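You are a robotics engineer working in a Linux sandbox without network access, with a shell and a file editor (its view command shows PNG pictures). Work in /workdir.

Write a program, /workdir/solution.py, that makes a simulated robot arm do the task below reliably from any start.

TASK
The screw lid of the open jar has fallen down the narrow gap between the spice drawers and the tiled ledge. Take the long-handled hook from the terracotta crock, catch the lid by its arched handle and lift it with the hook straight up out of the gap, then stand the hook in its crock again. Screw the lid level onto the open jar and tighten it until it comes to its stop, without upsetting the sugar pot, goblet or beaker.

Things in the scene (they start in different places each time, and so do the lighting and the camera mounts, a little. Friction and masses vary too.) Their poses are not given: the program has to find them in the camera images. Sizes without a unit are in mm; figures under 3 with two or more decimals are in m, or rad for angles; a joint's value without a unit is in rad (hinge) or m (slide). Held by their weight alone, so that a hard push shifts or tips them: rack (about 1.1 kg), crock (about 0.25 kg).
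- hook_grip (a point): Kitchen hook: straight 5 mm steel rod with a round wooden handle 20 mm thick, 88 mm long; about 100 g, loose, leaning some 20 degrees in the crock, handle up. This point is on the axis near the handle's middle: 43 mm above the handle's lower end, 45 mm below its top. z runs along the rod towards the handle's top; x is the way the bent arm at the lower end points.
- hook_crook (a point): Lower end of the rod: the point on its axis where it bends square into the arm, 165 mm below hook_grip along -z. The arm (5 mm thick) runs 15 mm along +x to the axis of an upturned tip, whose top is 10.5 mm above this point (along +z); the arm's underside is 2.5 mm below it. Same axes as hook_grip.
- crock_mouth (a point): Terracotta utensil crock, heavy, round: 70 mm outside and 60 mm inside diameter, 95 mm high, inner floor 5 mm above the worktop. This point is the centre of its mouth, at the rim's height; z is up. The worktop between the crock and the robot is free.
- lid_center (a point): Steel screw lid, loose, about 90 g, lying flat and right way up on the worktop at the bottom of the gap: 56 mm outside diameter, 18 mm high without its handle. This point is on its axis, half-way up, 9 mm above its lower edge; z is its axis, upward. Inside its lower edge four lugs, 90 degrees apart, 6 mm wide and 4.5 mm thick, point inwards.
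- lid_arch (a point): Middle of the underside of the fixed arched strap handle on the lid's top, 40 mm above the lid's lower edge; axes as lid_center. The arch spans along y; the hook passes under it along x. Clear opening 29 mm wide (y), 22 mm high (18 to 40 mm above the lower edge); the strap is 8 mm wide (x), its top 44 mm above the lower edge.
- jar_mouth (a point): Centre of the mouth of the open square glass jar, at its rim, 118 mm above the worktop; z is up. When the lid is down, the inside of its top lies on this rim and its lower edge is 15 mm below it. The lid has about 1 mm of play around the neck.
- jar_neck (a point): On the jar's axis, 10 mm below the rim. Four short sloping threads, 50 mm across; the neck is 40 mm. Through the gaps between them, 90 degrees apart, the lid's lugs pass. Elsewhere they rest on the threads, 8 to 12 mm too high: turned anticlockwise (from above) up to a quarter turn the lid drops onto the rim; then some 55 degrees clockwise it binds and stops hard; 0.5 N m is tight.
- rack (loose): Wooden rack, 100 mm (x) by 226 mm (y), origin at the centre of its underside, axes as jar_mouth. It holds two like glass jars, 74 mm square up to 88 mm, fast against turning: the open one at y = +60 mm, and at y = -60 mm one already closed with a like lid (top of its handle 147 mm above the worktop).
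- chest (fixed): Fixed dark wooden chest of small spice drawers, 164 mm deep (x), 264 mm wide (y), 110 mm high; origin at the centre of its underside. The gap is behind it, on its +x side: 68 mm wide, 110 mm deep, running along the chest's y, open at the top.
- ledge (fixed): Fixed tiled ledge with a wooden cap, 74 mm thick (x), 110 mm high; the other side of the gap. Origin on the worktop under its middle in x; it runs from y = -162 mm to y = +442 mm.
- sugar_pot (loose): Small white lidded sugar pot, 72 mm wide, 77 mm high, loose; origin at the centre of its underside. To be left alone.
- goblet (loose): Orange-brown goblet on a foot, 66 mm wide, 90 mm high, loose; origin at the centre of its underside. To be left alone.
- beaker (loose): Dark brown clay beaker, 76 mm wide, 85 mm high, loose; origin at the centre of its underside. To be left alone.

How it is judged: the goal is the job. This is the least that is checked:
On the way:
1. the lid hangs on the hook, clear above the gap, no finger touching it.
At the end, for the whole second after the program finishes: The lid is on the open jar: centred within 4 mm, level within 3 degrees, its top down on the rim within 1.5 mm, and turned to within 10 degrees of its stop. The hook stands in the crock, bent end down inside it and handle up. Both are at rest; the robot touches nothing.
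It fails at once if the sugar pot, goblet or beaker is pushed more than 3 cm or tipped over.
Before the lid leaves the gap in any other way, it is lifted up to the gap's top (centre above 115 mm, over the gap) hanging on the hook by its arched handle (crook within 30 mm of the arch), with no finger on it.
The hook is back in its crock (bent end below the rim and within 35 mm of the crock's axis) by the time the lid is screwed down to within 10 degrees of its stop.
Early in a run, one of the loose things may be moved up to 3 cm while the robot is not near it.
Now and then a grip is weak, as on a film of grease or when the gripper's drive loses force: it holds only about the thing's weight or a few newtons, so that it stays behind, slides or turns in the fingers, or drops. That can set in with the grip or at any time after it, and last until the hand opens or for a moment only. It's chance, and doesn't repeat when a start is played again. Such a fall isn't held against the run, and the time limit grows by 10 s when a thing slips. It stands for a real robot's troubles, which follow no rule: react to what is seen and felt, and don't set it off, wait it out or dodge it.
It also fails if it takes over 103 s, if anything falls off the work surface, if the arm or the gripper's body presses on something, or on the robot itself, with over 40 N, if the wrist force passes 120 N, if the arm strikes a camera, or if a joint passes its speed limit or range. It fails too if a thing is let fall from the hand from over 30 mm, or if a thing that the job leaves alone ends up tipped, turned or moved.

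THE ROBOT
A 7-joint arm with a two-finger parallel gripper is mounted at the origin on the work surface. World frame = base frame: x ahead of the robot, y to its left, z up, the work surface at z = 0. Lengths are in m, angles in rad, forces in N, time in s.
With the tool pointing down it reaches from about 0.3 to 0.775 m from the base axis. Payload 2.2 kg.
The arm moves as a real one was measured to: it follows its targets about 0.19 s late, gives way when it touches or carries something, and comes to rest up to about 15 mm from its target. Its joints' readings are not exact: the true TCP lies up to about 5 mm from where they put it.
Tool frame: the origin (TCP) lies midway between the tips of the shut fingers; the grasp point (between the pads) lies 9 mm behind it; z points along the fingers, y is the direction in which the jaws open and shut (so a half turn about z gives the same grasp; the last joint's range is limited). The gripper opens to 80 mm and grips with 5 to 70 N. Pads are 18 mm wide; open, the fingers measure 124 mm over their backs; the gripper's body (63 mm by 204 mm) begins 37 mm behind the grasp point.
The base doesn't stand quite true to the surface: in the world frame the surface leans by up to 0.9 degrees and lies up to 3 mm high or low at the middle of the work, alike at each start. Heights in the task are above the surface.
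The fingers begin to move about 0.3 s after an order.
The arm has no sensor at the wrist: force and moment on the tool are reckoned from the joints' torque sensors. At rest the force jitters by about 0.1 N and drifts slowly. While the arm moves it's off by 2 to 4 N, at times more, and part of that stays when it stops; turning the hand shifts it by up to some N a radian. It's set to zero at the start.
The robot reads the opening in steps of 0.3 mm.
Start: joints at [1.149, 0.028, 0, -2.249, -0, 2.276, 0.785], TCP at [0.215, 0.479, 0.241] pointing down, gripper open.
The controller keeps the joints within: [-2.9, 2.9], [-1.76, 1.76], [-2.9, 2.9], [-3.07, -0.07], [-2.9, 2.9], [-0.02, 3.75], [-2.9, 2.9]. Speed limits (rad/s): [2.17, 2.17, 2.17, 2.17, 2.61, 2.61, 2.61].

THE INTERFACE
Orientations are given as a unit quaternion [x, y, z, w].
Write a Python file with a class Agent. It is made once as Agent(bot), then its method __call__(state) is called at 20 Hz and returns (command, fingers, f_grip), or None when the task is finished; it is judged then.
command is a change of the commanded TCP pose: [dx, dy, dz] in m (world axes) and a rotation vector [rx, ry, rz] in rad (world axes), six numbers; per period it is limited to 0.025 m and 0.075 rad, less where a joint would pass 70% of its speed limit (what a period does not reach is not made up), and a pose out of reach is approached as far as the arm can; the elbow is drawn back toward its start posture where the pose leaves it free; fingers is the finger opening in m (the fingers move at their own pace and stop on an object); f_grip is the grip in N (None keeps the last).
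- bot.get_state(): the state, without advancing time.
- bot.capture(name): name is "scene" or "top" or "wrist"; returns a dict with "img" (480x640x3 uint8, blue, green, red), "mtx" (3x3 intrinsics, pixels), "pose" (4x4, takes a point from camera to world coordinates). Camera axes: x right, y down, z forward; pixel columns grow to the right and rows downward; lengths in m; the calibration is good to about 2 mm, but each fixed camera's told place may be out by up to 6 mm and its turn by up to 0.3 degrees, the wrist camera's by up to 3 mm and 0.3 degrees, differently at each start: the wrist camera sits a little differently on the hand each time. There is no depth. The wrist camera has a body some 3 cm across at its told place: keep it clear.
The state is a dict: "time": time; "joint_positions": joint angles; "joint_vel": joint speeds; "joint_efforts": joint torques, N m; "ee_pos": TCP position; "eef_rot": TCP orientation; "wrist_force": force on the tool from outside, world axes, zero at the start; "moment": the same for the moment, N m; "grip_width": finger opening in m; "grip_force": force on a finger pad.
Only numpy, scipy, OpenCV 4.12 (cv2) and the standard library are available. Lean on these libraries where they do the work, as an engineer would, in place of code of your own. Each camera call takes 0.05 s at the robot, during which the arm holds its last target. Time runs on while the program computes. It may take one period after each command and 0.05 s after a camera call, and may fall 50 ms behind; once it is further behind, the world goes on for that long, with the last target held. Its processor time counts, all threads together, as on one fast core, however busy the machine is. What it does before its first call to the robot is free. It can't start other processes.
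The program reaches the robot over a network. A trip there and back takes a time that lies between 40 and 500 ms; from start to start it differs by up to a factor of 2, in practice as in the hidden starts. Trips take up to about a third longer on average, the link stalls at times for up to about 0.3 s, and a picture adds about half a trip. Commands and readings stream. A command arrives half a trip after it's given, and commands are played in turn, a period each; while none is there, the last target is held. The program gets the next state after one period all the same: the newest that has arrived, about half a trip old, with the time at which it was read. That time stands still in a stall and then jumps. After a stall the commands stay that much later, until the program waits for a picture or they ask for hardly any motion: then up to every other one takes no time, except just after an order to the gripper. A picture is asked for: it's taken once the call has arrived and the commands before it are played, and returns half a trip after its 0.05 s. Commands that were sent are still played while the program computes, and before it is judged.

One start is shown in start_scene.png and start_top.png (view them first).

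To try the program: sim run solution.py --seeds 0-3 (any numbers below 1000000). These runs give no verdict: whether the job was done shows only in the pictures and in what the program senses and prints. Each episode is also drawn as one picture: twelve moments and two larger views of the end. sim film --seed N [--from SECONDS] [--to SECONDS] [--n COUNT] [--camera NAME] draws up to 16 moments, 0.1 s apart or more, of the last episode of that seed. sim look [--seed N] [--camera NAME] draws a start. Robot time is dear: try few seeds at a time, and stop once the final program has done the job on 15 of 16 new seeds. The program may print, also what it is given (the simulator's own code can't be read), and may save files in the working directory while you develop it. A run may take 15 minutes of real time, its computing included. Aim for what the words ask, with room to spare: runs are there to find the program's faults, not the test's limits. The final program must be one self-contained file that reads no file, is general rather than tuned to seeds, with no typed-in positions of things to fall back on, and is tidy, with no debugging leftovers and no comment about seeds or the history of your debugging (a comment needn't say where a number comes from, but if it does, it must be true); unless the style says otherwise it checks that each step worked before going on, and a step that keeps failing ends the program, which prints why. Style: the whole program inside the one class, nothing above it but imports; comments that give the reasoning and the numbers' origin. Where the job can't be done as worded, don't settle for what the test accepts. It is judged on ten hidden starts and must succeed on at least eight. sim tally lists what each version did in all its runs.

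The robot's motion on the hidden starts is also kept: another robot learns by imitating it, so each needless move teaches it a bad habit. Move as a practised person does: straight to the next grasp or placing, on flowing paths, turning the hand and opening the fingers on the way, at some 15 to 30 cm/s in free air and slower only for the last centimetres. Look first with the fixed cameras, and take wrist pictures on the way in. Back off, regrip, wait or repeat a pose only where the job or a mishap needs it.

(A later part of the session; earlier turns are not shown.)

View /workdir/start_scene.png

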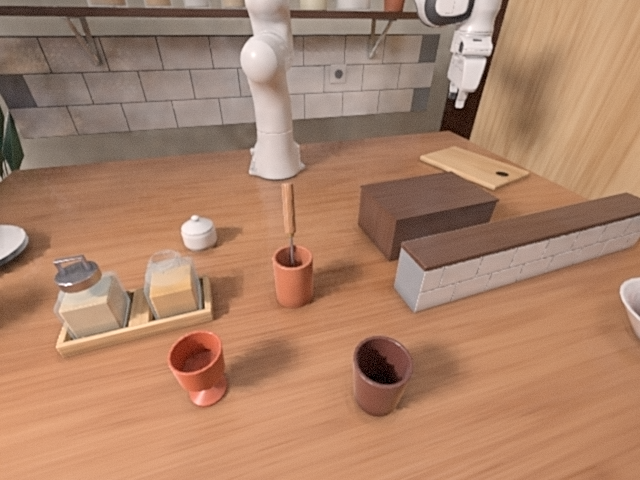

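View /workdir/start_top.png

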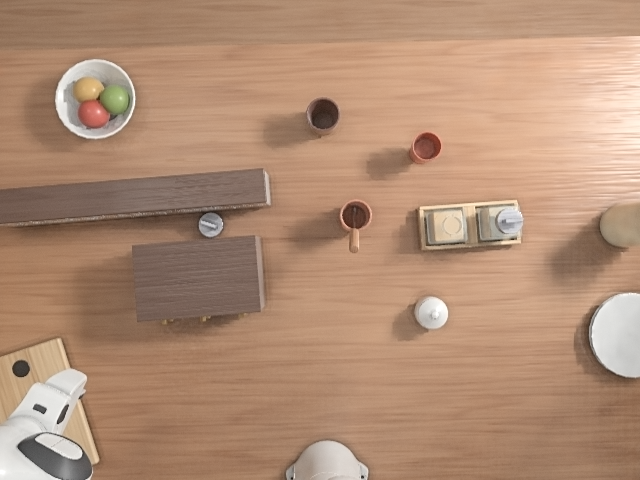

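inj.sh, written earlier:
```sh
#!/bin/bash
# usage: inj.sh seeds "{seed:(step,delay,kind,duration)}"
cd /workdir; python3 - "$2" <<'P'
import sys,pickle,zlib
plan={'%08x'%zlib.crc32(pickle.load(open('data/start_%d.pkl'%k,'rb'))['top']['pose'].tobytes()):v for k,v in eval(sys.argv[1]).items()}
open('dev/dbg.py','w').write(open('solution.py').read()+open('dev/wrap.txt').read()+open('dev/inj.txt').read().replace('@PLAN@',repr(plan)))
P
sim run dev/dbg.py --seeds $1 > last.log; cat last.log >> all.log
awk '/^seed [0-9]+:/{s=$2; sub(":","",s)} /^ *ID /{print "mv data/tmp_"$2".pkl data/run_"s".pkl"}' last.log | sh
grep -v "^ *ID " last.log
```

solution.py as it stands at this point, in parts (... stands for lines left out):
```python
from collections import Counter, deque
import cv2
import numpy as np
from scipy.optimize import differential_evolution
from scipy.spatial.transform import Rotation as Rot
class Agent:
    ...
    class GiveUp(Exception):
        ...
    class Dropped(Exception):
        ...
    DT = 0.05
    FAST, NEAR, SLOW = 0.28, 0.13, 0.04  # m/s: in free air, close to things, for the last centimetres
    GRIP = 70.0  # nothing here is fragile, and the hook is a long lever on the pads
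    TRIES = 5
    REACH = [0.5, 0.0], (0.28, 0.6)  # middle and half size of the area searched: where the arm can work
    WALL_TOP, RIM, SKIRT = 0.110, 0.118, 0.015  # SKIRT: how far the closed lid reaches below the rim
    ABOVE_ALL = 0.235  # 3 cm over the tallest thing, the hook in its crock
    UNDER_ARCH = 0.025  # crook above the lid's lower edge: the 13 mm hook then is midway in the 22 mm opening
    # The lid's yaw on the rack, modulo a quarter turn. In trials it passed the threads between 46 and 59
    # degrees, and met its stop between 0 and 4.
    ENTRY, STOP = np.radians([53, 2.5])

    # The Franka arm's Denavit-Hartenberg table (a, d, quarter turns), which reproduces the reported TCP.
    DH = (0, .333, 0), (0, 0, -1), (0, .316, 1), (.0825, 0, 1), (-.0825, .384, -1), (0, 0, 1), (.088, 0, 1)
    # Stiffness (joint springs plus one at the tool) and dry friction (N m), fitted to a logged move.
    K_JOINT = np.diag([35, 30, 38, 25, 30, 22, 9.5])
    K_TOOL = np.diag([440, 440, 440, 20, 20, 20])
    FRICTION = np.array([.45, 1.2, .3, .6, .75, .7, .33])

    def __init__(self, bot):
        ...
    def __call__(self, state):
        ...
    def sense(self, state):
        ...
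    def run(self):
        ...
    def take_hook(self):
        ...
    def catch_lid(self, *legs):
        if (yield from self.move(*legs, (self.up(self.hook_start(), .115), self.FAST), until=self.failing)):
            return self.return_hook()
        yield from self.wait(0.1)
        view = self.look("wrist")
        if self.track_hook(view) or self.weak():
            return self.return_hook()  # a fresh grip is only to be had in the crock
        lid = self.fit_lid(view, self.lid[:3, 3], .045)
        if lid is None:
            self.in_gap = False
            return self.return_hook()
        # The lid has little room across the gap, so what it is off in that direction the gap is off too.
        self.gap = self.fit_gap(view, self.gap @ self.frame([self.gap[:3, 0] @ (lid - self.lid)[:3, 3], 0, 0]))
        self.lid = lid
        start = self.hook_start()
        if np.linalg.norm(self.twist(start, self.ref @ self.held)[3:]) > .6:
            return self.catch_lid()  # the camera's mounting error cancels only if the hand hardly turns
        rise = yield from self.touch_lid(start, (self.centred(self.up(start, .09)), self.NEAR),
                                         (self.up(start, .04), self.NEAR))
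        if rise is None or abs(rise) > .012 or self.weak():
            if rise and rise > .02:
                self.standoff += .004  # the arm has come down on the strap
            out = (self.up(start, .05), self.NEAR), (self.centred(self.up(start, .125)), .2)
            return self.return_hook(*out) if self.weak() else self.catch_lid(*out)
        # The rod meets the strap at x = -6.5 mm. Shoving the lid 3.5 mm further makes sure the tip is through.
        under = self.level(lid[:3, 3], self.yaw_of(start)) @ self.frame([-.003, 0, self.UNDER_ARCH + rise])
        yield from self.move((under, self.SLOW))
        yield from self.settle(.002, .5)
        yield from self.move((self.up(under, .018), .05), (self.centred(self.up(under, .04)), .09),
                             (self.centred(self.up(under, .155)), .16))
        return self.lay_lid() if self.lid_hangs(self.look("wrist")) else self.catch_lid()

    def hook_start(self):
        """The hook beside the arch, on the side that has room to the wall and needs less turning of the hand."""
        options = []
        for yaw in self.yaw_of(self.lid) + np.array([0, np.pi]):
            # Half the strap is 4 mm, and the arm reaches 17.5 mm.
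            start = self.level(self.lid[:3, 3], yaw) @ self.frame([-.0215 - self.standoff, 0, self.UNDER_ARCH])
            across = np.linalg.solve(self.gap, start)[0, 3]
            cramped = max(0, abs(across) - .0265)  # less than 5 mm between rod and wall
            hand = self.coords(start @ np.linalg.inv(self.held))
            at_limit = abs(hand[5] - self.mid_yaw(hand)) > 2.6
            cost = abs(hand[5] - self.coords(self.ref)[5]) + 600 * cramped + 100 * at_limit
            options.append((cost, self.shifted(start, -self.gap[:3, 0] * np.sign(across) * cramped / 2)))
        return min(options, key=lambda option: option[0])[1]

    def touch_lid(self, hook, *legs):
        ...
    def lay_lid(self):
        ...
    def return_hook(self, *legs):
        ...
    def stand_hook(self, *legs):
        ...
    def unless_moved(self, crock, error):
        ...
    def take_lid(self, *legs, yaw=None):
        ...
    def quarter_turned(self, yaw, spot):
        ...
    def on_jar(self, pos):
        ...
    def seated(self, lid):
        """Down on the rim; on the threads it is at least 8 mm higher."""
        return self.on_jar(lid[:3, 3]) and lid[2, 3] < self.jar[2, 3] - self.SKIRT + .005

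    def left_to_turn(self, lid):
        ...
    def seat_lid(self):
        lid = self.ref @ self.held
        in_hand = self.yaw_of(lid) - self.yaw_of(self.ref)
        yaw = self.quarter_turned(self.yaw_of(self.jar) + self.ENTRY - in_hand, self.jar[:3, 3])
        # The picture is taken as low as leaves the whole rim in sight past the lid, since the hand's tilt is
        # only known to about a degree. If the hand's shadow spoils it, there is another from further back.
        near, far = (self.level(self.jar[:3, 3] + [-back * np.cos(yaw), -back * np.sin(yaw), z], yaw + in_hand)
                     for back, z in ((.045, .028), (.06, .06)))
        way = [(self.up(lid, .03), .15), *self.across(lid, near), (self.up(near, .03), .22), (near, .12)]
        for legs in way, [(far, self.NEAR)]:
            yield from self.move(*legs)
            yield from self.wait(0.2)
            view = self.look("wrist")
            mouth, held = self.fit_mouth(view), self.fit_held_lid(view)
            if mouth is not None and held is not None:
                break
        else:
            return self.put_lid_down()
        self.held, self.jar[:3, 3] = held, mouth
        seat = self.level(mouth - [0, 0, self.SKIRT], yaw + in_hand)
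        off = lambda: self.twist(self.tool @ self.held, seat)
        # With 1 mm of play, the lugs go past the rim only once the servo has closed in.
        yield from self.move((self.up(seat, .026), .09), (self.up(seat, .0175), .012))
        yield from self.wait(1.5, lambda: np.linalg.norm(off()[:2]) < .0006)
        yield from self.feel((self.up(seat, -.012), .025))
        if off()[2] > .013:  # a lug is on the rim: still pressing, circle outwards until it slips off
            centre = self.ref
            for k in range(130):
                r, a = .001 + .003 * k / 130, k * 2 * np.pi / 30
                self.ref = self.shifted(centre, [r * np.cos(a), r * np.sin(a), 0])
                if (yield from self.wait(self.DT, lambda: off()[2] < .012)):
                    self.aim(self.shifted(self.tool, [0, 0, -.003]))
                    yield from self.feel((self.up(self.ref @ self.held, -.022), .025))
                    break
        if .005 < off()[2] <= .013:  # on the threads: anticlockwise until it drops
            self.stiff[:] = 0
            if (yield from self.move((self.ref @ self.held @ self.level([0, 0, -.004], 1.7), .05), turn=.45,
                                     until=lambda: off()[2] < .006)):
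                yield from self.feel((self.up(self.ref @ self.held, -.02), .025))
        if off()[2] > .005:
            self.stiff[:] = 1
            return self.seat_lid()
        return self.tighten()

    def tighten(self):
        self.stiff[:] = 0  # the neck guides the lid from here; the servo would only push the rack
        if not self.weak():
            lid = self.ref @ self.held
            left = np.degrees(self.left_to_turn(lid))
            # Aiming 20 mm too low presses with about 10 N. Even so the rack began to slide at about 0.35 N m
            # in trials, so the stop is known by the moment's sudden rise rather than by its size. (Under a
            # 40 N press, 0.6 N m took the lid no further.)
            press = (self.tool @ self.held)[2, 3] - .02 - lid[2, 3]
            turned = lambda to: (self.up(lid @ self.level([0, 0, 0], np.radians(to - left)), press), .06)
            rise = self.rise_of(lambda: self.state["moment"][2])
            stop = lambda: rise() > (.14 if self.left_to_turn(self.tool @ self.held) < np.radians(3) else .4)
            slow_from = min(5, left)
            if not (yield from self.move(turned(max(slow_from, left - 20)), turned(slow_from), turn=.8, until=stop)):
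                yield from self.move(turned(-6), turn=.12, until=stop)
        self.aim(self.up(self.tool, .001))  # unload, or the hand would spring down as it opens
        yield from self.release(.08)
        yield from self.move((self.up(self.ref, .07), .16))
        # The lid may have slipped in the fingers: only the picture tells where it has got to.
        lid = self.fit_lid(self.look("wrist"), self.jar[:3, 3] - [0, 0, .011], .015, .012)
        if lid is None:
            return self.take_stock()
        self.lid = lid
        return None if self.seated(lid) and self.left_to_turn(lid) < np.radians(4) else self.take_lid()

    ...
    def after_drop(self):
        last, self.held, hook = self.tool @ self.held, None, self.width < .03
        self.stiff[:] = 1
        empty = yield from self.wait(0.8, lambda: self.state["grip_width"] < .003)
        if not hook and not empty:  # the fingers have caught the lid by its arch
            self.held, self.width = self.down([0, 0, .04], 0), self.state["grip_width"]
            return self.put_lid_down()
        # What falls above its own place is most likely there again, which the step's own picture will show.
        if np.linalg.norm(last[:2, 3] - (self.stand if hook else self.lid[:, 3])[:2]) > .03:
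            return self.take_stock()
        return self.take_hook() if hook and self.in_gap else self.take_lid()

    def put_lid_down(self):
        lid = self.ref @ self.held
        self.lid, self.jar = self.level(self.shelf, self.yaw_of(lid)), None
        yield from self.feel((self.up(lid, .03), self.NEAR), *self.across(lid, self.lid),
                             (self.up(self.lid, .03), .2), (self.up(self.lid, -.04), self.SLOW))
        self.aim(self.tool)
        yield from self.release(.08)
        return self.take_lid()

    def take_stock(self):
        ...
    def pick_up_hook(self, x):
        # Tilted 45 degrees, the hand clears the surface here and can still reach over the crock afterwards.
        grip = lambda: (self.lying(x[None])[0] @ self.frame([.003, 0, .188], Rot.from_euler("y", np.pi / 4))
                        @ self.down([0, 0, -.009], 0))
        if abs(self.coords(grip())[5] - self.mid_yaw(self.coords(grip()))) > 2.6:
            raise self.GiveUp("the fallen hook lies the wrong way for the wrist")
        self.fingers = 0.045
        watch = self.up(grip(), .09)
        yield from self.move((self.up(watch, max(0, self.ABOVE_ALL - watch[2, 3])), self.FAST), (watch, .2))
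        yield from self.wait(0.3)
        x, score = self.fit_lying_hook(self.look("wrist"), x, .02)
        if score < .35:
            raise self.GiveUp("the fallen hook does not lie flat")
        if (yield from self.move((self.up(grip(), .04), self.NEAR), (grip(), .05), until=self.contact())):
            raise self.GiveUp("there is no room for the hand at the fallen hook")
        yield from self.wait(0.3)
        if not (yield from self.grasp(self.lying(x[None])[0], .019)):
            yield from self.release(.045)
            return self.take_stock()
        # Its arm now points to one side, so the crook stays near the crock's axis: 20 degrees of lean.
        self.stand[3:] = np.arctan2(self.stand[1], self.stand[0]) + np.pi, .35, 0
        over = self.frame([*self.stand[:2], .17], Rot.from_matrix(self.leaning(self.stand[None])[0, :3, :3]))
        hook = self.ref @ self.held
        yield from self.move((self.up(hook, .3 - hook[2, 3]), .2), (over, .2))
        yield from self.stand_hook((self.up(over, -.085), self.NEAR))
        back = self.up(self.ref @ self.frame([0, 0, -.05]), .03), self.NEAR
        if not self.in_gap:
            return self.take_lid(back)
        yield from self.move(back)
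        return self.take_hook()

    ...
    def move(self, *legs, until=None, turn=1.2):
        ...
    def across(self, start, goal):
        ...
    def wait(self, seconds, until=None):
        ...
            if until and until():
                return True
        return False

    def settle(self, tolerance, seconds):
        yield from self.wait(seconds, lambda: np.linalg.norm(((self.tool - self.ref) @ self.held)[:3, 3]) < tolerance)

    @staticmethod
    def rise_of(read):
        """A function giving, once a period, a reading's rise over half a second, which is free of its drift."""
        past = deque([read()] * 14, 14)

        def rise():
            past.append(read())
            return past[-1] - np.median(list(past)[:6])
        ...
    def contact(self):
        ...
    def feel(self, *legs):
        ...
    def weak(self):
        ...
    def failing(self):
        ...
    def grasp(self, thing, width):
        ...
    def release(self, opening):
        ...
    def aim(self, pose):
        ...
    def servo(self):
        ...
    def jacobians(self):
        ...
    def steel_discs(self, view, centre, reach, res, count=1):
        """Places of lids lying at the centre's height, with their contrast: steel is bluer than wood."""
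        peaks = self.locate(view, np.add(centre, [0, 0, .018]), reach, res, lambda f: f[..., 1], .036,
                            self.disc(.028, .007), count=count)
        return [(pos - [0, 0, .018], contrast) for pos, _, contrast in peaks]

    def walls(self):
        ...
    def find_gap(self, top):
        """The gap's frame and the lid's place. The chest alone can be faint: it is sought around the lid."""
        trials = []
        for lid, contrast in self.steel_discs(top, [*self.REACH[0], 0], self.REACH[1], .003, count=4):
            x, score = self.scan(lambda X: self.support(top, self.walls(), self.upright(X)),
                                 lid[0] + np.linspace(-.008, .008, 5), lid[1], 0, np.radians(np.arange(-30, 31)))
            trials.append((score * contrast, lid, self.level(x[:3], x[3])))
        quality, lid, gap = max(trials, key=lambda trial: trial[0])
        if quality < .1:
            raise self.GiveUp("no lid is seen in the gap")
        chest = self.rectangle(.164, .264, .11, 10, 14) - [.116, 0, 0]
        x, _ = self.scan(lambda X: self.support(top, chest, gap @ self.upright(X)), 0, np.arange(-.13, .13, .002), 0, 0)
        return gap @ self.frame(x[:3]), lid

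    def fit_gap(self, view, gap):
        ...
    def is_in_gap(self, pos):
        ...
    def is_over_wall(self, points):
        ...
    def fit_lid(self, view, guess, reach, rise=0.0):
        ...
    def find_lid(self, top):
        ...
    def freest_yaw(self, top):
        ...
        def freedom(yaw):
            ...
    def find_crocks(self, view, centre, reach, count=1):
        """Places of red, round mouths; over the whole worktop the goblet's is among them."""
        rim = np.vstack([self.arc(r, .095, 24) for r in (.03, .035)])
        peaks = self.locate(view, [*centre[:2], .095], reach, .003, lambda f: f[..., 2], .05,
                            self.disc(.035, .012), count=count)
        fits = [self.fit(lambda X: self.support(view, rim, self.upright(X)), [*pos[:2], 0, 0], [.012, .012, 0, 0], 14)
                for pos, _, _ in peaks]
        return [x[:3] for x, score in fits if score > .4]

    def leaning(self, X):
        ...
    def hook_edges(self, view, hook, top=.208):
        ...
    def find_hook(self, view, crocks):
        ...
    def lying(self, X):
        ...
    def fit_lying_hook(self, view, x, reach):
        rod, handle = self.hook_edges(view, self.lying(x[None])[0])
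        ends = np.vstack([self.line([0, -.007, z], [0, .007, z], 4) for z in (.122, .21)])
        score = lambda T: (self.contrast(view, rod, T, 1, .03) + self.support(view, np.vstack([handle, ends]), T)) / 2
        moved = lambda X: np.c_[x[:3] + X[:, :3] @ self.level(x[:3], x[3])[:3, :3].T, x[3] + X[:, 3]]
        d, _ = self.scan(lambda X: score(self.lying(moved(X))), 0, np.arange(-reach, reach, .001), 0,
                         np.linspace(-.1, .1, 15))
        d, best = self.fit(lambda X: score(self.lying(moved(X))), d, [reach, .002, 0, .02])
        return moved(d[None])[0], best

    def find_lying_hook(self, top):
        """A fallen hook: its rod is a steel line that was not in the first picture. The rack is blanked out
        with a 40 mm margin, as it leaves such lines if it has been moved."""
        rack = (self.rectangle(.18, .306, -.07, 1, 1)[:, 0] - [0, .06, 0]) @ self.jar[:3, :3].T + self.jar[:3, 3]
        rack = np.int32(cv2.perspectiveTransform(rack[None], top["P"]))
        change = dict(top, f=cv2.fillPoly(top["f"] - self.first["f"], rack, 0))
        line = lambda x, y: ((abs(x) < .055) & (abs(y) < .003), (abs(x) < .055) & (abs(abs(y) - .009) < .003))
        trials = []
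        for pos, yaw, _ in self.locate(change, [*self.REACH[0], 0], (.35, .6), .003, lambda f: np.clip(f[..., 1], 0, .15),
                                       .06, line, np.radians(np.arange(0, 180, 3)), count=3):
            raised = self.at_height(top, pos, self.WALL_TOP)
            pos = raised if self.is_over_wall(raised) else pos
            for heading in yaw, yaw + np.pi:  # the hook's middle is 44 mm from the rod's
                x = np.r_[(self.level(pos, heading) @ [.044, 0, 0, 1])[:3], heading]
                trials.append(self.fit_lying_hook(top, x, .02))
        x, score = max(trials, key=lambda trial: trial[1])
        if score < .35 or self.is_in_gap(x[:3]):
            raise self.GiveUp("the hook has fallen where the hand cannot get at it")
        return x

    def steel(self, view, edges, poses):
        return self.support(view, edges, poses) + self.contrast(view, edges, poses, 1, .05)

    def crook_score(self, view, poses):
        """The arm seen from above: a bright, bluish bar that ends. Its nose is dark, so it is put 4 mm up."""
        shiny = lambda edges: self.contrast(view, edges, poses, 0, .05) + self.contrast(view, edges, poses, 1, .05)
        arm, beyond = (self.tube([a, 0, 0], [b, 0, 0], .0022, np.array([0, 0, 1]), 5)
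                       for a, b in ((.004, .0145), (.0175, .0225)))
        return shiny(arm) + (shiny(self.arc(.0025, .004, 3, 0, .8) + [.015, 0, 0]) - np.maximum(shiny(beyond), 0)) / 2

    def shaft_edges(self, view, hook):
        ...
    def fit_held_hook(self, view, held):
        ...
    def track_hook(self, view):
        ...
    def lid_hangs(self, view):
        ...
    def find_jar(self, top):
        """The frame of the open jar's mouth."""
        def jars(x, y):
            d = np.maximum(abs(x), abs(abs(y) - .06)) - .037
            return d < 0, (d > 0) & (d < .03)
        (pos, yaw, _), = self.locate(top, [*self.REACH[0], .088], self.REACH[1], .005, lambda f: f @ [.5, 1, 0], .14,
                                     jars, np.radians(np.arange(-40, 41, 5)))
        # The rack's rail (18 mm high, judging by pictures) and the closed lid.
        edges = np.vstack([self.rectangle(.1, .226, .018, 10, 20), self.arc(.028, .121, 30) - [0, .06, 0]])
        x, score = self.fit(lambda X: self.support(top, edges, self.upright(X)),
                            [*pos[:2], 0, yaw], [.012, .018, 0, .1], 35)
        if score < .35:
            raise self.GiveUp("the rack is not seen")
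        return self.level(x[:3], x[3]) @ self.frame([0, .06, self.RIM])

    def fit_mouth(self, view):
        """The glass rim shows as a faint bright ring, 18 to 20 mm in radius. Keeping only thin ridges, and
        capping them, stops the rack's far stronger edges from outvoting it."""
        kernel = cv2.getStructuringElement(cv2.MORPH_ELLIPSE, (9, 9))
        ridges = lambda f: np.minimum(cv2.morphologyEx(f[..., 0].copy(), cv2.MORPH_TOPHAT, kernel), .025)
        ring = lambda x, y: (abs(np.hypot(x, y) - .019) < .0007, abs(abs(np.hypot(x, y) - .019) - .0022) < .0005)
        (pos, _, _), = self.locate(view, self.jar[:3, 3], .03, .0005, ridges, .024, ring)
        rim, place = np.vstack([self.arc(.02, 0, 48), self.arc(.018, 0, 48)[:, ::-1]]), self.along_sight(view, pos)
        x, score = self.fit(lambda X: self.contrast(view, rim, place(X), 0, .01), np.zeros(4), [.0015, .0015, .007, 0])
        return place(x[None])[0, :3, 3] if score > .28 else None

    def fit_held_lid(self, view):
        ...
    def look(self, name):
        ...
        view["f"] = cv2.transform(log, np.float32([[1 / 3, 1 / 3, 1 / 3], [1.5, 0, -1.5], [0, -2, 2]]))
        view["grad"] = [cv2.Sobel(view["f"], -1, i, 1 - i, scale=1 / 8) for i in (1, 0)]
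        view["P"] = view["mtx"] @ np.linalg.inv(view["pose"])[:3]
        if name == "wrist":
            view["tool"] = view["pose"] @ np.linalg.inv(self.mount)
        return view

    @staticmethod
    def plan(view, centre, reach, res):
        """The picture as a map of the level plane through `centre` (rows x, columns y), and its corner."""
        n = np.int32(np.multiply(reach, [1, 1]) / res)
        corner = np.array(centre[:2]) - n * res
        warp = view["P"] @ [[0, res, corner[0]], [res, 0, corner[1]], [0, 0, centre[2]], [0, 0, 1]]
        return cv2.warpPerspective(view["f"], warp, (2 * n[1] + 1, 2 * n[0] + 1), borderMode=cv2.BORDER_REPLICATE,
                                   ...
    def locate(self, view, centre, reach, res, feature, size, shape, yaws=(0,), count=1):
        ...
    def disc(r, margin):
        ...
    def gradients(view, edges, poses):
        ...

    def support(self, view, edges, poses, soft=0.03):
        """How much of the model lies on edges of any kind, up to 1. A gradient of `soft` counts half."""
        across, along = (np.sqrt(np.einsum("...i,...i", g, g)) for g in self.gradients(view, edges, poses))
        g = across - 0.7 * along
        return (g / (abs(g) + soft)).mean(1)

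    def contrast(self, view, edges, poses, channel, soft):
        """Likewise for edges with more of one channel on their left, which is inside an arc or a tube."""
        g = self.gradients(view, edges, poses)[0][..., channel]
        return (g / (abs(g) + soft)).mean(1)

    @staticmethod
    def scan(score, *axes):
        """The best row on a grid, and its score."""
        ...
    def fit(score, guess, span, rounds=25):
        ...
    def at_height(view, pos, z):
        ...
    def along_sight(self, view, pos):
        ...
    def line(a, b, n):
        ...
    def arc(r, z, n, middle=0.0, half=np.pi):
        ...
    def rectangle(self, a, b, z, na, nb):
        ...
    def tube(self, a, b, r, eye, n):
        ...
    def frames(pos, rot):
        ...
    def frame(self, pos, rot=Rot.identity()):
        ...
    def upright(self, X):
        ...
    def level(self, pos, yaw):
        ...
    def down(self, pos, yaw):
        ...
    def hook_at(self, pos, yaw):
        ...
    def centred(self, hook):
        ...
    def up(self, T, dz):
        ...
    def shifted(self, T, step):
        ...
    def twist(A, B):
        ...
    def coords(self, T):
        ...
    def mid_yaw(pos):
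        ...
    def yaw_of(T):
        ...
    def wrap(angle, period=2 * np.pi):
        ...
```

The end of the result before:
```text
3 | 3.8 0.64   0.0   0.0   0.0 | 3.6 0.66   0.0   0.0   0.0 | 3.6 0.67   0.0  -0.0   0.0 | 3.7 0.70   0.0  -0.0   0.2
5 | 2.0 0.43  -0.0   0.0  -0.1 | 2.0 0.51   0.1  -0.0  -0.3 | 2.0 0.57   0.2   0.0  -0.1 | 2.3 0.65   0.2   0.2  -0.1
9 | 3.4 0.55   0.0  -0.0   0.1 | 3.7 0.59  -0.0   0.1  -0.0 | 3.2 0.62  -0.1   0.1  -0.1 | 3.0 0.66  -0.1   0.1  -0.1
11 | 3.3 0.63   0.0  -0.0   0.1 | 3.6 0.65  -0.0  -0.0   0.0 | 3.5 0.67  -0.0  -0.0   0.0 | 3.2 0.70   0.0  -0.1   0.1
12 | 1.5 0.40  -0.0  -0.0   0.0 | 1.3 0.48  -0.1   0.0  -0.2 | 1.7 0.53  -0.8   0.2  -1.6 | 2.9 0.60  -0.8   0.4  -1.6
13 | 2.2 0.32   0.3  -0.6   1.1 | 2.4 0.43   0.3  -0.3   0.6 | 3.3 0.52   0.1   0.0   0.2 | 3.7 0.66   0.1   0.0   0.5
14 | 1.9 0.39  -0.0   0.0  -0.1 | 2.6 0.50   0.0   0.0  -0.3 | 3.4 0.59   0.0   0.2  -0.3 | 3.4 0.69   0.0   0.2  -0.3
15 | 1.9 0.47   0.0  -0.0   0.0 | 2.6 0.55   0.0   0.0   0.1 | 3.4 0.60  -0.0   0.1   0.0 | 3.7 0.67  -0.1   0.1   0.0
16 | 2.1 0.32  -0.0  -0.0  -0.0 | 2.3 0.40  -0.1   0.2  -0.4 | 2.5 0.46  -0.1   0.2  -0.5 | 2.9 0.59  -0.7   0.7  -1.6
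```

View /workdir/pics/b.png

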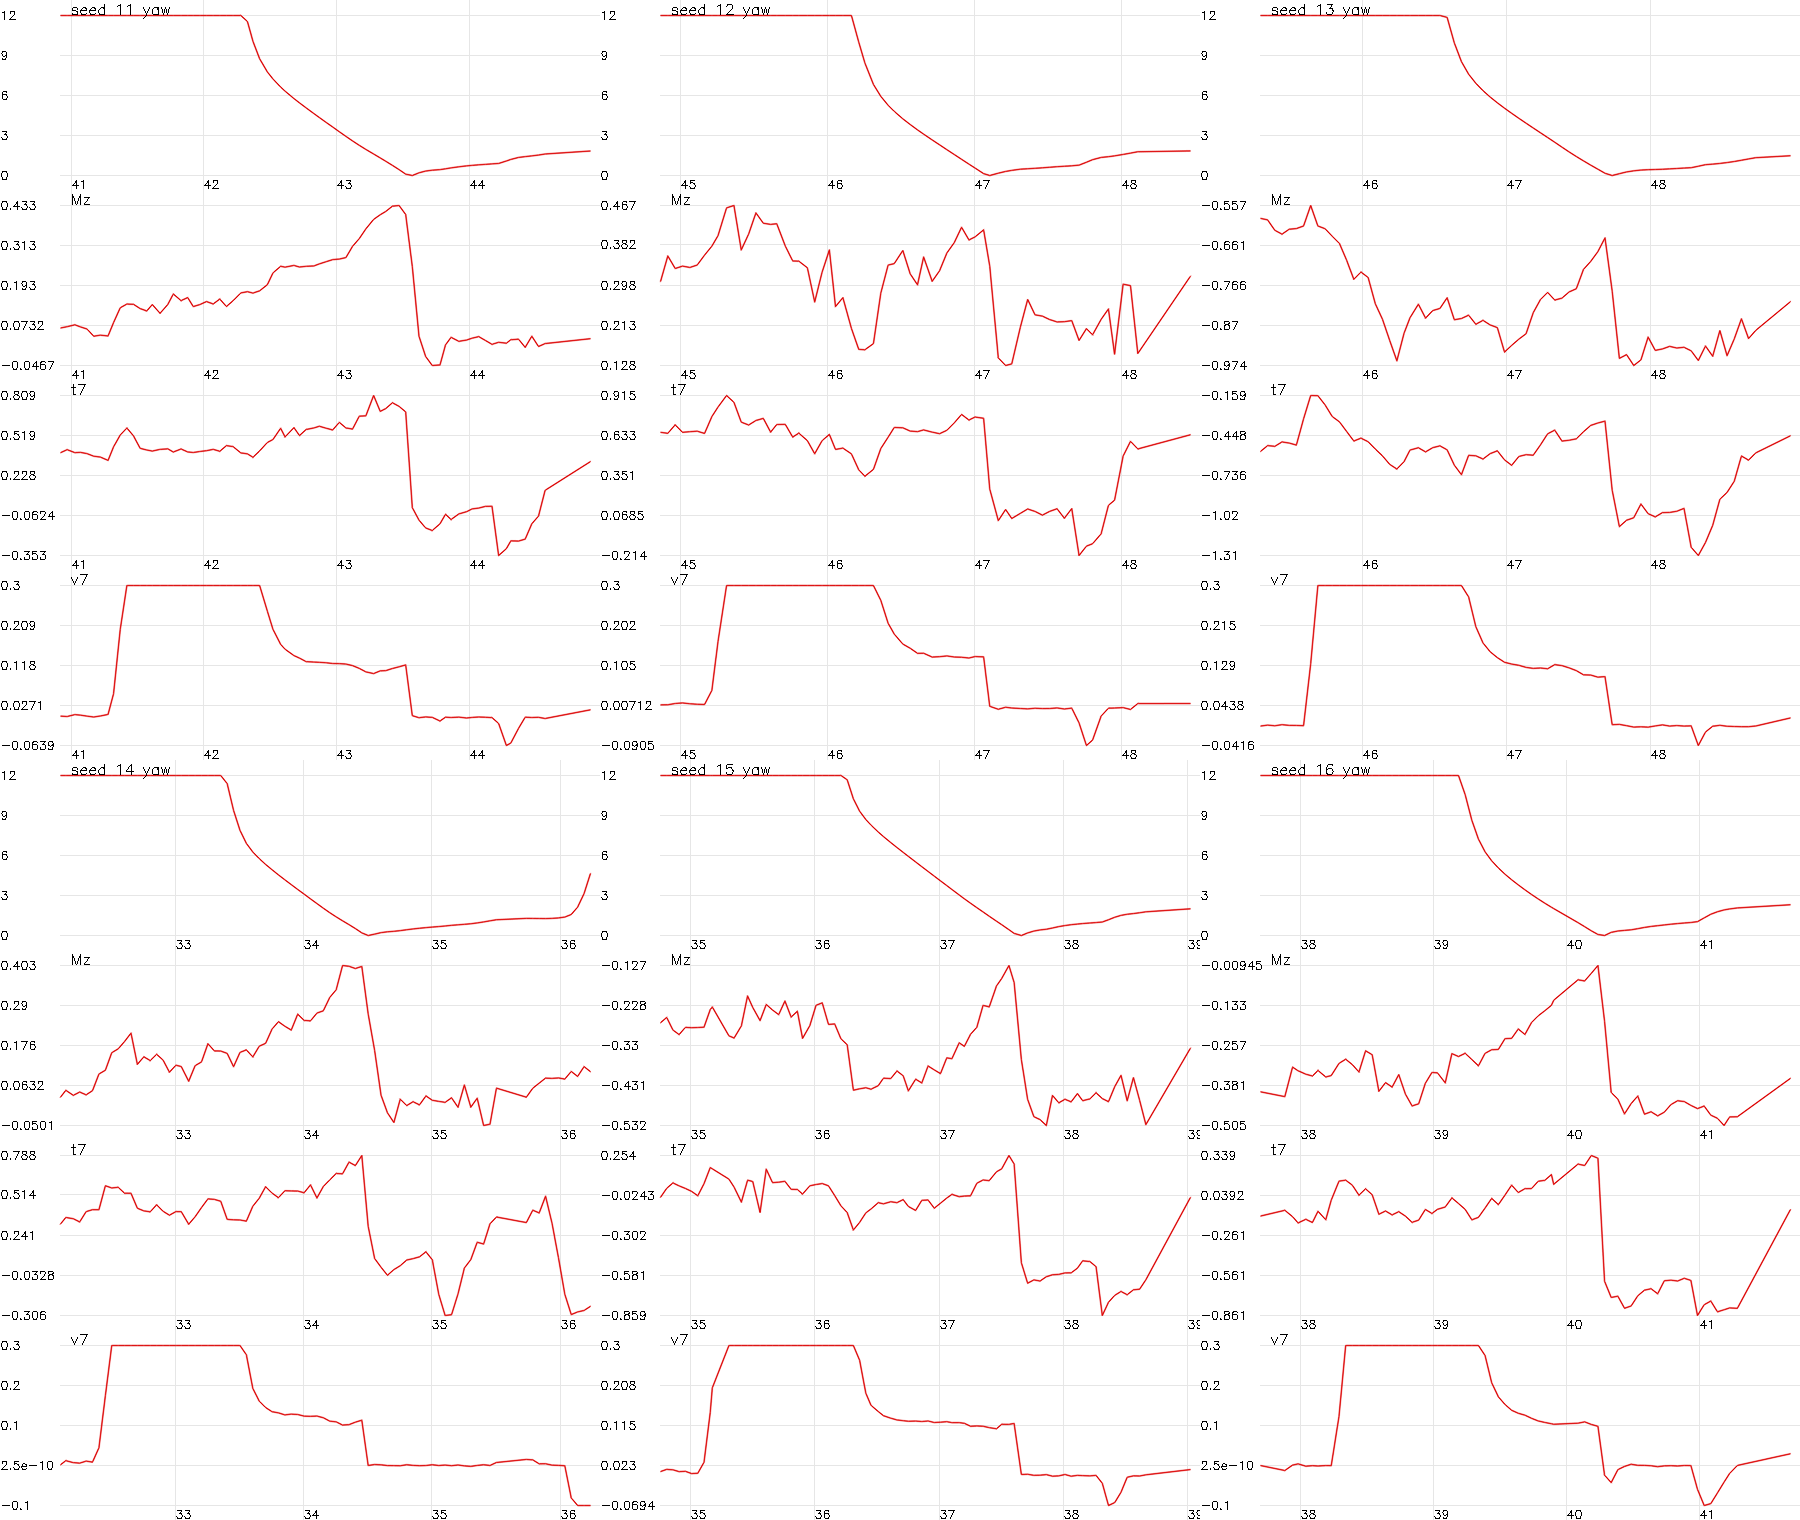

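```bash
cd /workdir && python3 - <<'P'
s=open('solution.py').read()
def rep(a,b,n=1):
    global s
    assert s.count(a)==n,(a,s.count(a))
    s=s.replace(a,b)
rep('''    # The Franka arm's Denavit''','''    BRIGHT, BLUE, RED = np.eye(3, dtype=np.float32)  # weights of a picture's channels, see `look`

    # The Franka arm's Denavit''')
rep("lambda f: f[..., 1], .036","lambda f: f @ self.BLUE, .036")
rep("lambda f: f[..., 2], .05","lambda f: f @ self.RED, .05")
rep("self.contrast(view, rod, T, 1, .03) + self.support(view, np.vstack([handle, ends]), T)) / 2","self.contrast(view, rod, T, self.BLUE, .03) + self.support(view, handle, T)) / 2")
rep('''        ends = np.vstack([self.line([0, -.007, z], [0, .007, z], 4) for z in (.122, .21)])
''','''        handle = np.vstack([handle, *(self.line([0, -.007, z], [0, .007, z], 4) for z in (.122, .21))])
''')
rep('''        trials = []
        for pos, yaw, _ in self.locate(change, [*self.REACH[0], 0], (.35, .6), .003, lambda f: np.clip(f[..., 1], 0, .15),
                                       .06, line, np.radians(np.arange(0, 180, 3)), count=3):
''','''        bluer, trials = lambda f: np.clip(f @ self.BLUE, 0, .15), []
        for pos, yaw, _ in self.locate(change, [*self.REACH[0], 0], self.REACH[1], .003, bluer, .06, line,
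                                       np.radians(np.arange(0, 180, 3)), count=3):
''')
rep("self.contrast(view, edges, poses, 1, .05)\n\n","self.contrast(view, edges, poses, self.BLUE, .05)\n\n")
rep("shiny = lambda edges: self.contrast(view, edges, poses, 0, .05) + self.contrast(view, edges, poses, 1, .05)","shiny = lambda edges: sum(self.contrast(view, edges, poses, c, .05) for c in (self.BRIGHT, self.BLUE))")
rep('''        (pos, yaw, _), = self.locate(top, [*self.REACH[0], .088], self.REACH[1], .005, lambda f: f @ [.5, 1, 0], .14,
                                     jars, np.radians(np.arange(-40, 41, 5)))''','''        glassy = lambda f: f @ (self.BRIGHT / 2 + self.BLUE)
        (pos, yaw, _), = self.locate(top, [*self.REACH[0], .088], self.REACH[1], .005, glassy, .14, jars,
                                     np.radians(np.arange(-40, 41, 5)))''')
rep('''"""The glass rim shows as a faint bright ring, 18 to 20 mm in radius. Keeping only thin ridges, and
        capping them, stops the rack's far stronger edges from outvoting it."""
        kernel = cv2.getStructuringElement(cv2.MORPH_ELLIPSE, (9, 9))
        ridges = lambda f: np.minimum(cv2.morphologyEx(f[..., 0].copy(), cv2.MORPH_TOPHAT, kernel), .025)''','''"""The glass rim shows as a faint, bright and bluish ring, 18 to 20 mm in radius. Keeping only thin
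        ridges, and capping them, stops the rack's far stronger edges from outvoting it."""
        glass, kernel = self.BRIGHT + self.BLUE, cv2.getStructuringElement(cv2.MORPH_ELLIPSE, (9, 9))
        ridges = lambda f: np.minimum(cv2.morphologyEx(f @ glass, cv2.MORPH_TOPHAT, kernel), .025)''')
rep('''        x, score = self.fit(lambda X: self.contrast(view, rim, place(X), 0, .01), np.zeros(4), [.0015, .0015, .007, 0])
        return place(x[None])[0, :3, 3] if score > .28 else None''','''        x, score = self.fit(lambda X: self.contrast(view, rim, place(X), glass, .01),
                            np.zeros(4), [.0015, .0015, .007, 0])
        return place(x[None])[0, :3, 3] if score > .35 else None''')
rep('''    def contrast(self, view, edges, poses, channel, soft):
        """Likewise for edges with more of one channel on their left, which is inside an arc or a tube."""
        g = self.gradients(view, edges, poses)[0][..., channel]''','''    def contrast(self, view, edges, poses, colour, soft):
        """Likewise for edges with more of a colour on their left, which is inside an arc or a tube."""
        g = self.gradients(view, edges, poses)[0] @ colour''')
rep("lid[2, 3] < self.jar[2, 3] - self.SKIRT + .005","lid[2, 3] < self.RIM - self.SKIRT + .005")
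rep("< np.radians(3) else .4","< np.radians(1) else .4")
rep('''until=self.failing)):
            return self.return_hook()
''','''until=self.failing)):
            if np.linalg.norm((self.ref @ self.held)[:3, 3] - self.stand[:3]) > .07:
                return self.return_hook()
            yield from self.stand_hook()  # it has not left the crock yet
            return self.take_hook()
''')
rep('''        for legs in way, [(far, self.NEAR)]:
            yield from self.move(*legs)
''','''        # A grip that fails at the outset is renewed on the chest; later on, the jar is the nearer place for that.
        fails_early = lambda: self.failing() and np.linalg.norm(self.ref[:2, 3] - self.shelf[:2]) < .07
        for legs in way, [(far, self.NEAR)]:
            if (yield from self.move(*legs, until=fails_early)):
                return self.put_lid_down()
''')
rep('''            return self.put_lid_down()
        # What falls''','''            return self.put_lid_down((self.up(self.ref @ self.held, .03), self.NEAR))
        # What falls''')
rep('''    def put_lid_down(self):
        lid = self.ref @ self.held
        self.lid, self.jar = self.level(self.shelf, self.yaw_of(lid)), None
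        yield from self.feel((self.up(lid, .03), self.NEAR), *self.across(lid, self.lid),
                             (self.up(self.lid, .03), .2), (self.up(self.lid, -.04), self.SLOW))''','''    def put_lid_down(self, *legs):
        lid = self.ref @ self.held
        self.lid, self.jar = self.level(self.shelf, self.yaw_of(lid)), None
        yield from self.feel(*legs, *self.across(lid, self.lid), (self.up(self.lid, .02), .2),
                             (self.up(self.lid, -.04), self.SLOW))''')
rep('''        if abs(self.coords(grip())[5] - self.mid_yaw(self.coords(grip()))) > 2.6:
            raise self.GiveUp("the fallen hook lies the wrong way for the wrist")
''','''        flange = grip() @ [0, 0, -.11, 1]
        if not .3 < np.hypot(*flange[:2]) < .72 or self.wrist_at_limit(grip()):
            raise self.GiveUp("the fallen hook is out of the arm's reach")
''')
rep('''            hand = self.coords(start @ np.linalg.inv(self.held))
            at_limit = abs(hand[5] - self.mid_yaw(hand)) > 2.6
            cost = abs(hand[5] - self.coords(self.ref)[5]) + 600 * cramped + 100 * at_limit
''','''            hand = start @ np.linalg.inv(self.held)
            turning = abs(self.coords(hand)[5] - self.coords(self.ref)[5])
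            cost = turning + 600 * cramped + 100 * self.wrist_at_limit(hand)
''')
rep('''    @staticmethod
    def mid_yaw(pos):''','''    def wrist_at_limit(self, T):
        """Within 0.3 rad of the end of the last joint's range."""
        return abs(self.coords(T)[5] - self.mid_yaw(T[:3, 3])) > 2.6

    @staticmethod
    def mid_yaw(pos):''')
open('solution.py','w').write(s)
P
./inj.sh 6-9 "{6:('catch_lid',.1,'drop',.3),7:('seat_lid',.05,30,9),8:('touch_lid',1.0,'drop',.3),9:('return_hook',1.6,'drop',.3)}" | cut -c1-170 | grep -vE "find_gap|find_crocks|lid_hangs"
```

```text
seed 6: ran (42.79 s, 0.62 s of it while the program computed)
  peaks (forces smoothed over 0.04 s; joint_speed as a share of its limit): {'wrist_N': 14.75, 'joint_speed': 0.53}
  printed:
    0.42   fit_lid <[ 0.5671  0.1918 -0.    ] yaw 60.0> L0.39 0.72 0.81 0.81 
    0.42   find_hook [ 0.5821 -0.0665 -0.      3.0463  0.3205  0.0331] 0.44 0.75 0.66 
    3.62   find_hook [ 0.5866 -0.0663  0.      3.0894  0.4636 -0.0305] 0.77 0.68 
    5.62 grasp -> True 
    5.62 take_hook -> catch_lid 
    5.76 WEAK True 31.81672990322113
    5.76 INJECT ('catch_lid', 0.1, 'drop', 0.3)
    6.56 feel -> True <[ 0.598  -0.0695  0.0315] yaw -4.7>
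    6.56 WEAK False 36.893556118011475
    7.16 stand_hook -> None 
    7.16 catch_lid -> take_hook 
    8.17   find_hook [ 0.5879 -0.065  -0.      3.2644  0.4594 -0.1952] 0.78 0.71 
    9.96 grasp -> True 
    9.96 take_hook -> catch_lid 
    12.91   fit_held_hook (<[-0.0078 -0.0007  0.1703] yaw -0.6>, 0.955) 0.95 1.1 <[-0.0031 -0.0017  0.1703] yaw -0.6>
    12.91   track_hook False 0.95 1.1 
    12.91   fit_lid <[ 0.5775  0.1889 -0.    ] yaw 61.8> L0.51 0.67 0.82 0.83 
    12.91   fit_gap <[0.5754 0.2376 0.    ] yaw -0.7> 0.51 
    14.95 feel -> True <[0.5654 0.166  0.0179] yaw 61.5>
    15.56 touch_lid -> -0.002566 
    18.55 catch_lid -> lay_lid 
    20.94 feel -> True <[0.45   0.1864 0.1278] yaw 16.0>
    21.64 touch_lid -> -0.002718 
    21.64 lay_lid -> return_hook 
    24.37   fit_held_hook (<[-0.0041 -0.0008  0.1704] yaw -0.6>, 0.8486) 0.85 1.12 <[-0.0078 -0.0007  0.1703] yaw -0.6>
    24.37   track_hook False 0.85 1.12 
    26.73 feel -> False <[ 0.5962 -0.0637  0.0081] yaw -6.3>
    27.32 stand_hook -> None 
    27.32 return_hook -> take_lid 
    29.38   find_hook [ 0.5839 -0.0663 -0.      3.0007  0.4535  0.1341] 0.73 0.64 
    29.38   find_jar <[ 0.503  -0.2393  0.118 ] yaw 9.8> L0.45 0.77 
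    29.78   fit_lid <[0.4602 0.1931 0.1073] yaw 16.5> L0.33 0.47 0.65 0.72 
    31.73 grasp -> True 
    31.73 take_lid -> seat_lid 
    34.92   fit_mouth [ 0.5051 -0.2392  0.1183] L0.01 0.69 
    34.92   fit_held_lid <[0.0011 0.0012 0.004 ] yaw 0.0> 0.67 <[0.0006 0.0001 0.0069] yaw 0.0>
    37.58 feel -> True <[ 0.5053 -0.239   0.1024] yaw -27.2>
    37.58 seat_lid -> tighten 
    41.38   fit_lid <[ 0.506  -0.2382  0.1003] yaw 102.4> L0.46 0.4 0.81 0.86 
    41.38 tighten -> None final [ 0.0008  0.0009 -0.003 ] rel 2.6
seed 7: ran (44.05 s, 0.75 s of it while the program computed)
  peaks (forces smoothed over 0.04 s; joint_speed as a share of its limit): {'wrist_N': 16.46, 'joint_speed': 0.63}
  printed:
    0.36   fit_lid <[ 0.5733  0.2766 -0.    ] yaw 135.7> L0.35 0.73 0.74 0.75 
    0.36   find_hook [ 0.6401 -0.0202  0.      3.8357  0.4176  0.0625] 0.41 0.72 0.36 0.63 
    3.49   find_hook [ 0.6403 -0.021  -0.      3.9015  0.3952 -0.0283] 0.56 0.67 
    5.38 grasp -> True 
    5.38 take_hook -> catch_lid 
    8.31   fit_held_hook (<[ 0.0058 -0.0005  0.171 ] yaw 0.1>, 0.8806) 0.88 1.23 <[-0.0004 -0.0006  0.171 ] yaw 0.1>
    8.31   track_hook False 0.88 1.23 
    8.31   fit_lid <[ 0.5832  0.2771 -0.    ] yaw 137.5> L0.43 0.67 0.8 0.8 
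    8.31   fit_gap <[0.5782 0.2795 0.    ] yaw -2.7> 0.59 
    10.15 feel -> True <[0.5647 0.2923 0.0232] yaw -42.8>
    11.00 touch_lid -> 0.002703 
    14.49 catch_lid -> lay_lid 
    16.74 feel -> True <[0.452  0.2373 0.1323] yaw -0.4>
    17.59 touch_lid -> 0.001845 
    17.59 lay_lid -> return_hook 
    20.30   fit_held_hook (<[ 0.0037 -0.0017  0.171 ] yaw 12.1>, 0.8108) 0.81 0.99 <[ 0.0058 -0.0005  0.171 ] yaw 0.1>
    20.30   track_hook False 0.81 0.99 
    22.62 feel -> False <[ 0.6501 -0.0196  0.0093] yaw -1.6>
    23.17 stand_hook -> None 
    23.17 return_hook -> take_lid 
    25.28   find_hook [ 0.6359 -0.0175  0.      3.176   0.4386 -0.1252] 0.69 0.59 
    25.28   find_jar <[ 0.4929 -0.2856  0.118 ] yaw 2.2> L0.47 0.72 
    25.60   fit_lid <[0.4569 0.2346 0.11  ] yaw 177.4> L0.46 0.55 0.59 0.78 
    27.55 grasp -> True 
    27.55 take_lid -> seat_lid 
    27.65 INJECT ('seat_lid', 0.05, 30, 9)
    27.80 WEAK True 29.995692751253955
    28.09 seat_lid -> put_lid_down 
    28.50 feel -> True <[0.4666 0.2134 0.1605] yaw 175.2>
    28.50 WEAK False 21.469313438865356
    29.05 put_lid_down -> take_lid 
    29.87   find_hook [ 0.6357 -0.0175  0.      3.1602  0.4429 -0.1332] 0.69 0.59 
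    29.87   find_jar <[ 0.4927 -0.2857  0.118 ] yaw 2.1> L0.47 0.71 
    30.07   fit_lid <[0.4731 0.2173 0.11  ] yaw 176.0> L0.49 0.63 0.66 0.7 
    32.08 grasp -> True 
    32.08 take_lid -> seat_lid 
    35.46   fit_mouth [ 0.4949 -0.2844  0.1168] L0.02 0.7 
    35.46   fit_held_lid <[-0.002  -0.0005  0.0079] yaw 179.9> 0.6 <[0.0006 0.0001 0.0065] yaw 179.9>
    38.78 feel -> True <[ 0.4948 -0.2843  0.1005] yaw 145.2>
    38.78 seat_lid -> tighten 
    42.70   fit_lid <[ 0.4973 -0.2881  0.1029] yaw 93.2> L0.37 0.39 0.88 0.89 
    42.70 tighten -> None final [ 0.0024 -0.0036  0.0011] rel 1.1
seed 8: ran (52.63 s, 0.73 s of it while the program computed)
  peaks (forces smoothed over 0.04 s; joint_speed as a share of its limit): {'wrist_N': 7.52, 'joint_speed': 0.67}
  printed:
    0.47   fit_lid <[0.5598 0.301  0.    ] yaw 140.7> L0.40 0.76 0.68 0.69 
    0.47   find_hook [ 0.5974 -0.0364  0.      3.3421  0.4223  0.0692] 0.31 0.75 0.66 
    3.74   find_hook [ 0.5981 -0.0358  0.      3.3606  0.4271 -0.0076] 0.7 0.72 
    5.73 grasp -> True 
    5.73 take_hook -> catch_lid 
    8.82   fit_held_hook (<[ 0.0025 -0.0012  0.1698] yaw -0.1>, 0.9751) 0.98 1.18 <[-0.0004 -0.0001  0.1698] yaw -0.1>
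    8.82   track_hook False 0.98 1.18 
    8.82   fit_lid <[ 0.5657  0.3013 -0.    ] yaw 142.2> L0.49 0.68 0.76 0.76 
    8.82   fit_gap <[0.5668 0.3022 0.    ] yaw 4.4> 0.61 
    9.55 INJECT ('touch_lid', 1.0, 'drop', 0.3)
    10.07 WEAK True 2.2798992773687132e-05
    10.38 feel -> True <[0.5471 0.3135 0.0357] yaw -38.1>
    10.43 WEAK False 69.89515140652657
    11.23 touch_lid -> 0.01523 
    11.23 catch_lid -> catch_lid 
    12.80   fit_held_hook (<[0.008  0.0004 0.1696] yaw -168.1>, 0.7958) 0.88 0.8 <[ 0.0025 -0.0012  0.1698] yaw -0.1>
    12.80   track_hook True 0.88 0.8 
    12.80 catch_lid -> return_hook 
    16.88   fit_held_hook (<[ 0.0064 -0.0008  0.1698] yaw -168.1>, 0.8879) 0.89 1.1 <[0.008  0.0004 0.1696] yaw -168.1>
    16.88   track_hook False 0.89 1.1 
    18.78 feel -> True <[ 0.5992 -0.0267  0.0181] yaw -3.8>
    19.48 stand_hook -> None 
    19.48 return_hook -> take_hook 
    23.09   find_hook [ 0.6033 -0.0351 -0.      2.8837  0.4776  0.1059] 0.68 0.57 
    25.09 grasp -> False 
    25.68 take_hook -> take_hook 
    26.83   find_hook [ 0.6026 -0.0347  0.      2.9008  0.5276  0.1224] 0.67 0.59 
    28.76 grasp -> True 
    28.76 take_hook -> catch_lid 
    31.98   fit_held_hook (<[-0.014   0.0007  0.1713] yaw -0.3>, 0.6275) 0.63 0.93 <[-0.0052  0.0008  0.1713] yaw -0.3>
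    31.98   fit_held_hook (<[-0.0112  0.0007  0.165 ] yaw -0.3>, 0.8694) 0.91 0.87 <[-0.0052  0.0008  0.1713] yaw -0.3>
    31.98   track_hook False 0.91 0.87 
    31.98   fit_lid <[ 0.5653  0.3016 -0.    ] yaw 141.0> L0.48 0.68 0.75 0.77 
    31.98   fit_gap <[0.567  0.3022 0.    ] yaw 4.8> 0.6 
    33.75 feel -> True <[0.5438 0.3176 0.0229] yaw -39.0>
    34.60 touch_lid -> 0.00236 
    37.48 catch_lid -> catch_lid 
    38.50   fit_held_hook (<[-0.0139  0.      0.165 ] yaw 11.7>, 0.8164) 0.88 0.82 <[-0.0112  0.0007  0.165 ] yaw -0.3>
    38.50   track_hook False 0.88 0.82 
    38.50   fit_lid <[ 0.5761  0.2888 -0.    ] yaw 148.3> L0.51 0.62 0.78 0.78 
    38.50   fit_gap <[0.5687 0.3023 0.    ] yaw 3.5> 0.45 
    40.71 feel -> True <[0.5544 0.3039 0.0231] yaw -31.7>
    41.46 touch_lid -> 0.002593 
    44.66 catch_lid -> catch_lid 
    45.68   fit_held_hook (<[-0.0129  0.      0.165 ] yaw 11.7>, 0.9076) 0.91 0.98 <[-0.0139  0.      0.165 ] yaw 11.7>
    45.68   track_hook False 0.91 0.98 
    45.68   fit_lid <[ 0.5725  0.2776 -0.    ] yaw 165.8> L0.49 0.53 0.78 0.78 
    45.68   fit_gap <[0.5658 0.3021 0.    ] yaw 3.9> 0.6 
    47.63 feel -> True <[0.5486 0.2842 0.0231] yaw -14.2>
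    48.17 touch_lid -> 0.002627 
    51.25 catch_lid -> catch_lid 
    Giving up: catch_lid keeps failing
seed 9: ran (35.4 s, 0.62 s of it while the program computed)
  peaks (forces smoothed over 0.04 s; joint_speed as a share of its limit): {'wrist_N': 12.94, 'joint_speed': 0.59}
  printed:
    0.39   fit_lid <[0.5907 0.2439 0.    ] yaw 104.4> L0.38 0.66 0.82 0.82 
    0.39   find_hook [ 0.6054 -0.0177 -0.      3.6612  0.442  -0.1176] 0.23 0.74 0.71 
    3.45   find_hook [ 0.6034 -0.0274 -0.      3.5469  0.4286 -0.056 ] 0.67 0.62 
    5.36 grasp -> True 
    5.36 take_hook -> catch_lid 
    8.34   fit_held_hook (<[-0.0016  0.0004  0.1701] yaw -12.0>, 0.914) 0.91 1.03 <[-0.0004 -0.0001  0.1701] yaw -0.0>
    8.34   track_hook False 0.91 1.03 
    8.34   fit_lid <[0.5917 0.2383 0.    ] yaw 106.2> L0.39 0.65 0.85 0.85 
    8.34   fit_gap <[0.5915 0.2528 0.    ] yaw 4.5> 0.69 
    10.25 feel -> True <[0.5996 0.2139 0.0205] yaw 106.2>
    10.80 touch_lid -> -1.659e-05 
    13.54 catch_lid -> lay_lid 
    15.54 feel -> True <[0.4854 0.1825 0.1299] yaw 60.4>
    16.38 touch_lid -> -0.0006392 
    16.38 lay_lid -> return_hook 
    17.99 INJECT ('return_hook', 1.6, 'drop', 0.3)
    18.44 WEAK True 19.906465974636376
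    18.78   fit_held_hook (<[ 0.0031 -0.003   0.17  ] yaw 12.0>, 0.2659) 0.27 0.53 <[-0.0016  0.0004  0.1701] yaw -12.0>
    18.78   fit_held_hook (<[ 0.0039 -0.0026  0.166 ] yaw 12.0>, 0.2588) 0.26 0.51 <[-0.0016  0.0004  0.1701] yaw -12.0>
    18.78   track_hook False 0.26 0.51 
    18.95 WEAK False 0.0
    19.05 after_drop -> take_lid 
    20.93   find_hook [ 0.6039 -0.022  -0.      4.3723  0.5941  0.0519] 0.78 0.75 
    20.93   find_jar <[ 0.5049 -0.235   0.118 ] yaw 9.4> L0.52 0.77 
    21.23   fit_lid <[0.4842 0.1954 0.1094] yaw 59.6> L0.34 0.54 0.68 0.73 
    23.13 grasp -> True 
    23.13 take_lid -> seat_lid 
    26.30   fit_mouth [ 0.4999 -0.2409  0.1175] L0.02 0.69 
    26.30   fit_held_lid <[-0.0011  0.0016  0.0064] yaw -90.1> 0.67 <[ 0.0007 -0.0005  0.0062] yaw -90.1>
    29.70 feel -> True <[ 0.4998 -0.2408  0.1013] yaw 62.5>
    29.70 seat_lid -> tighten 
    34.04   fit_lid <[ 0.5019 -0.2442  0.1035] yaw 9.5> L0.38 0.39 0.7 0.72 
    34.04 tighten -> None final [ 0.002  -0.0032  0.001 ] rel 0.1
seed 6 drawn, picture: /workdir/pics/film_70_6.png
seed 7 drawn, picture: /workdir/pics/film_70_7.png
seed 8 drawn, picture: /workdir/pics/film_70_8.png
seed 9 drawn, picture: /workdir/pics/film_70_9.png
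4 run
```

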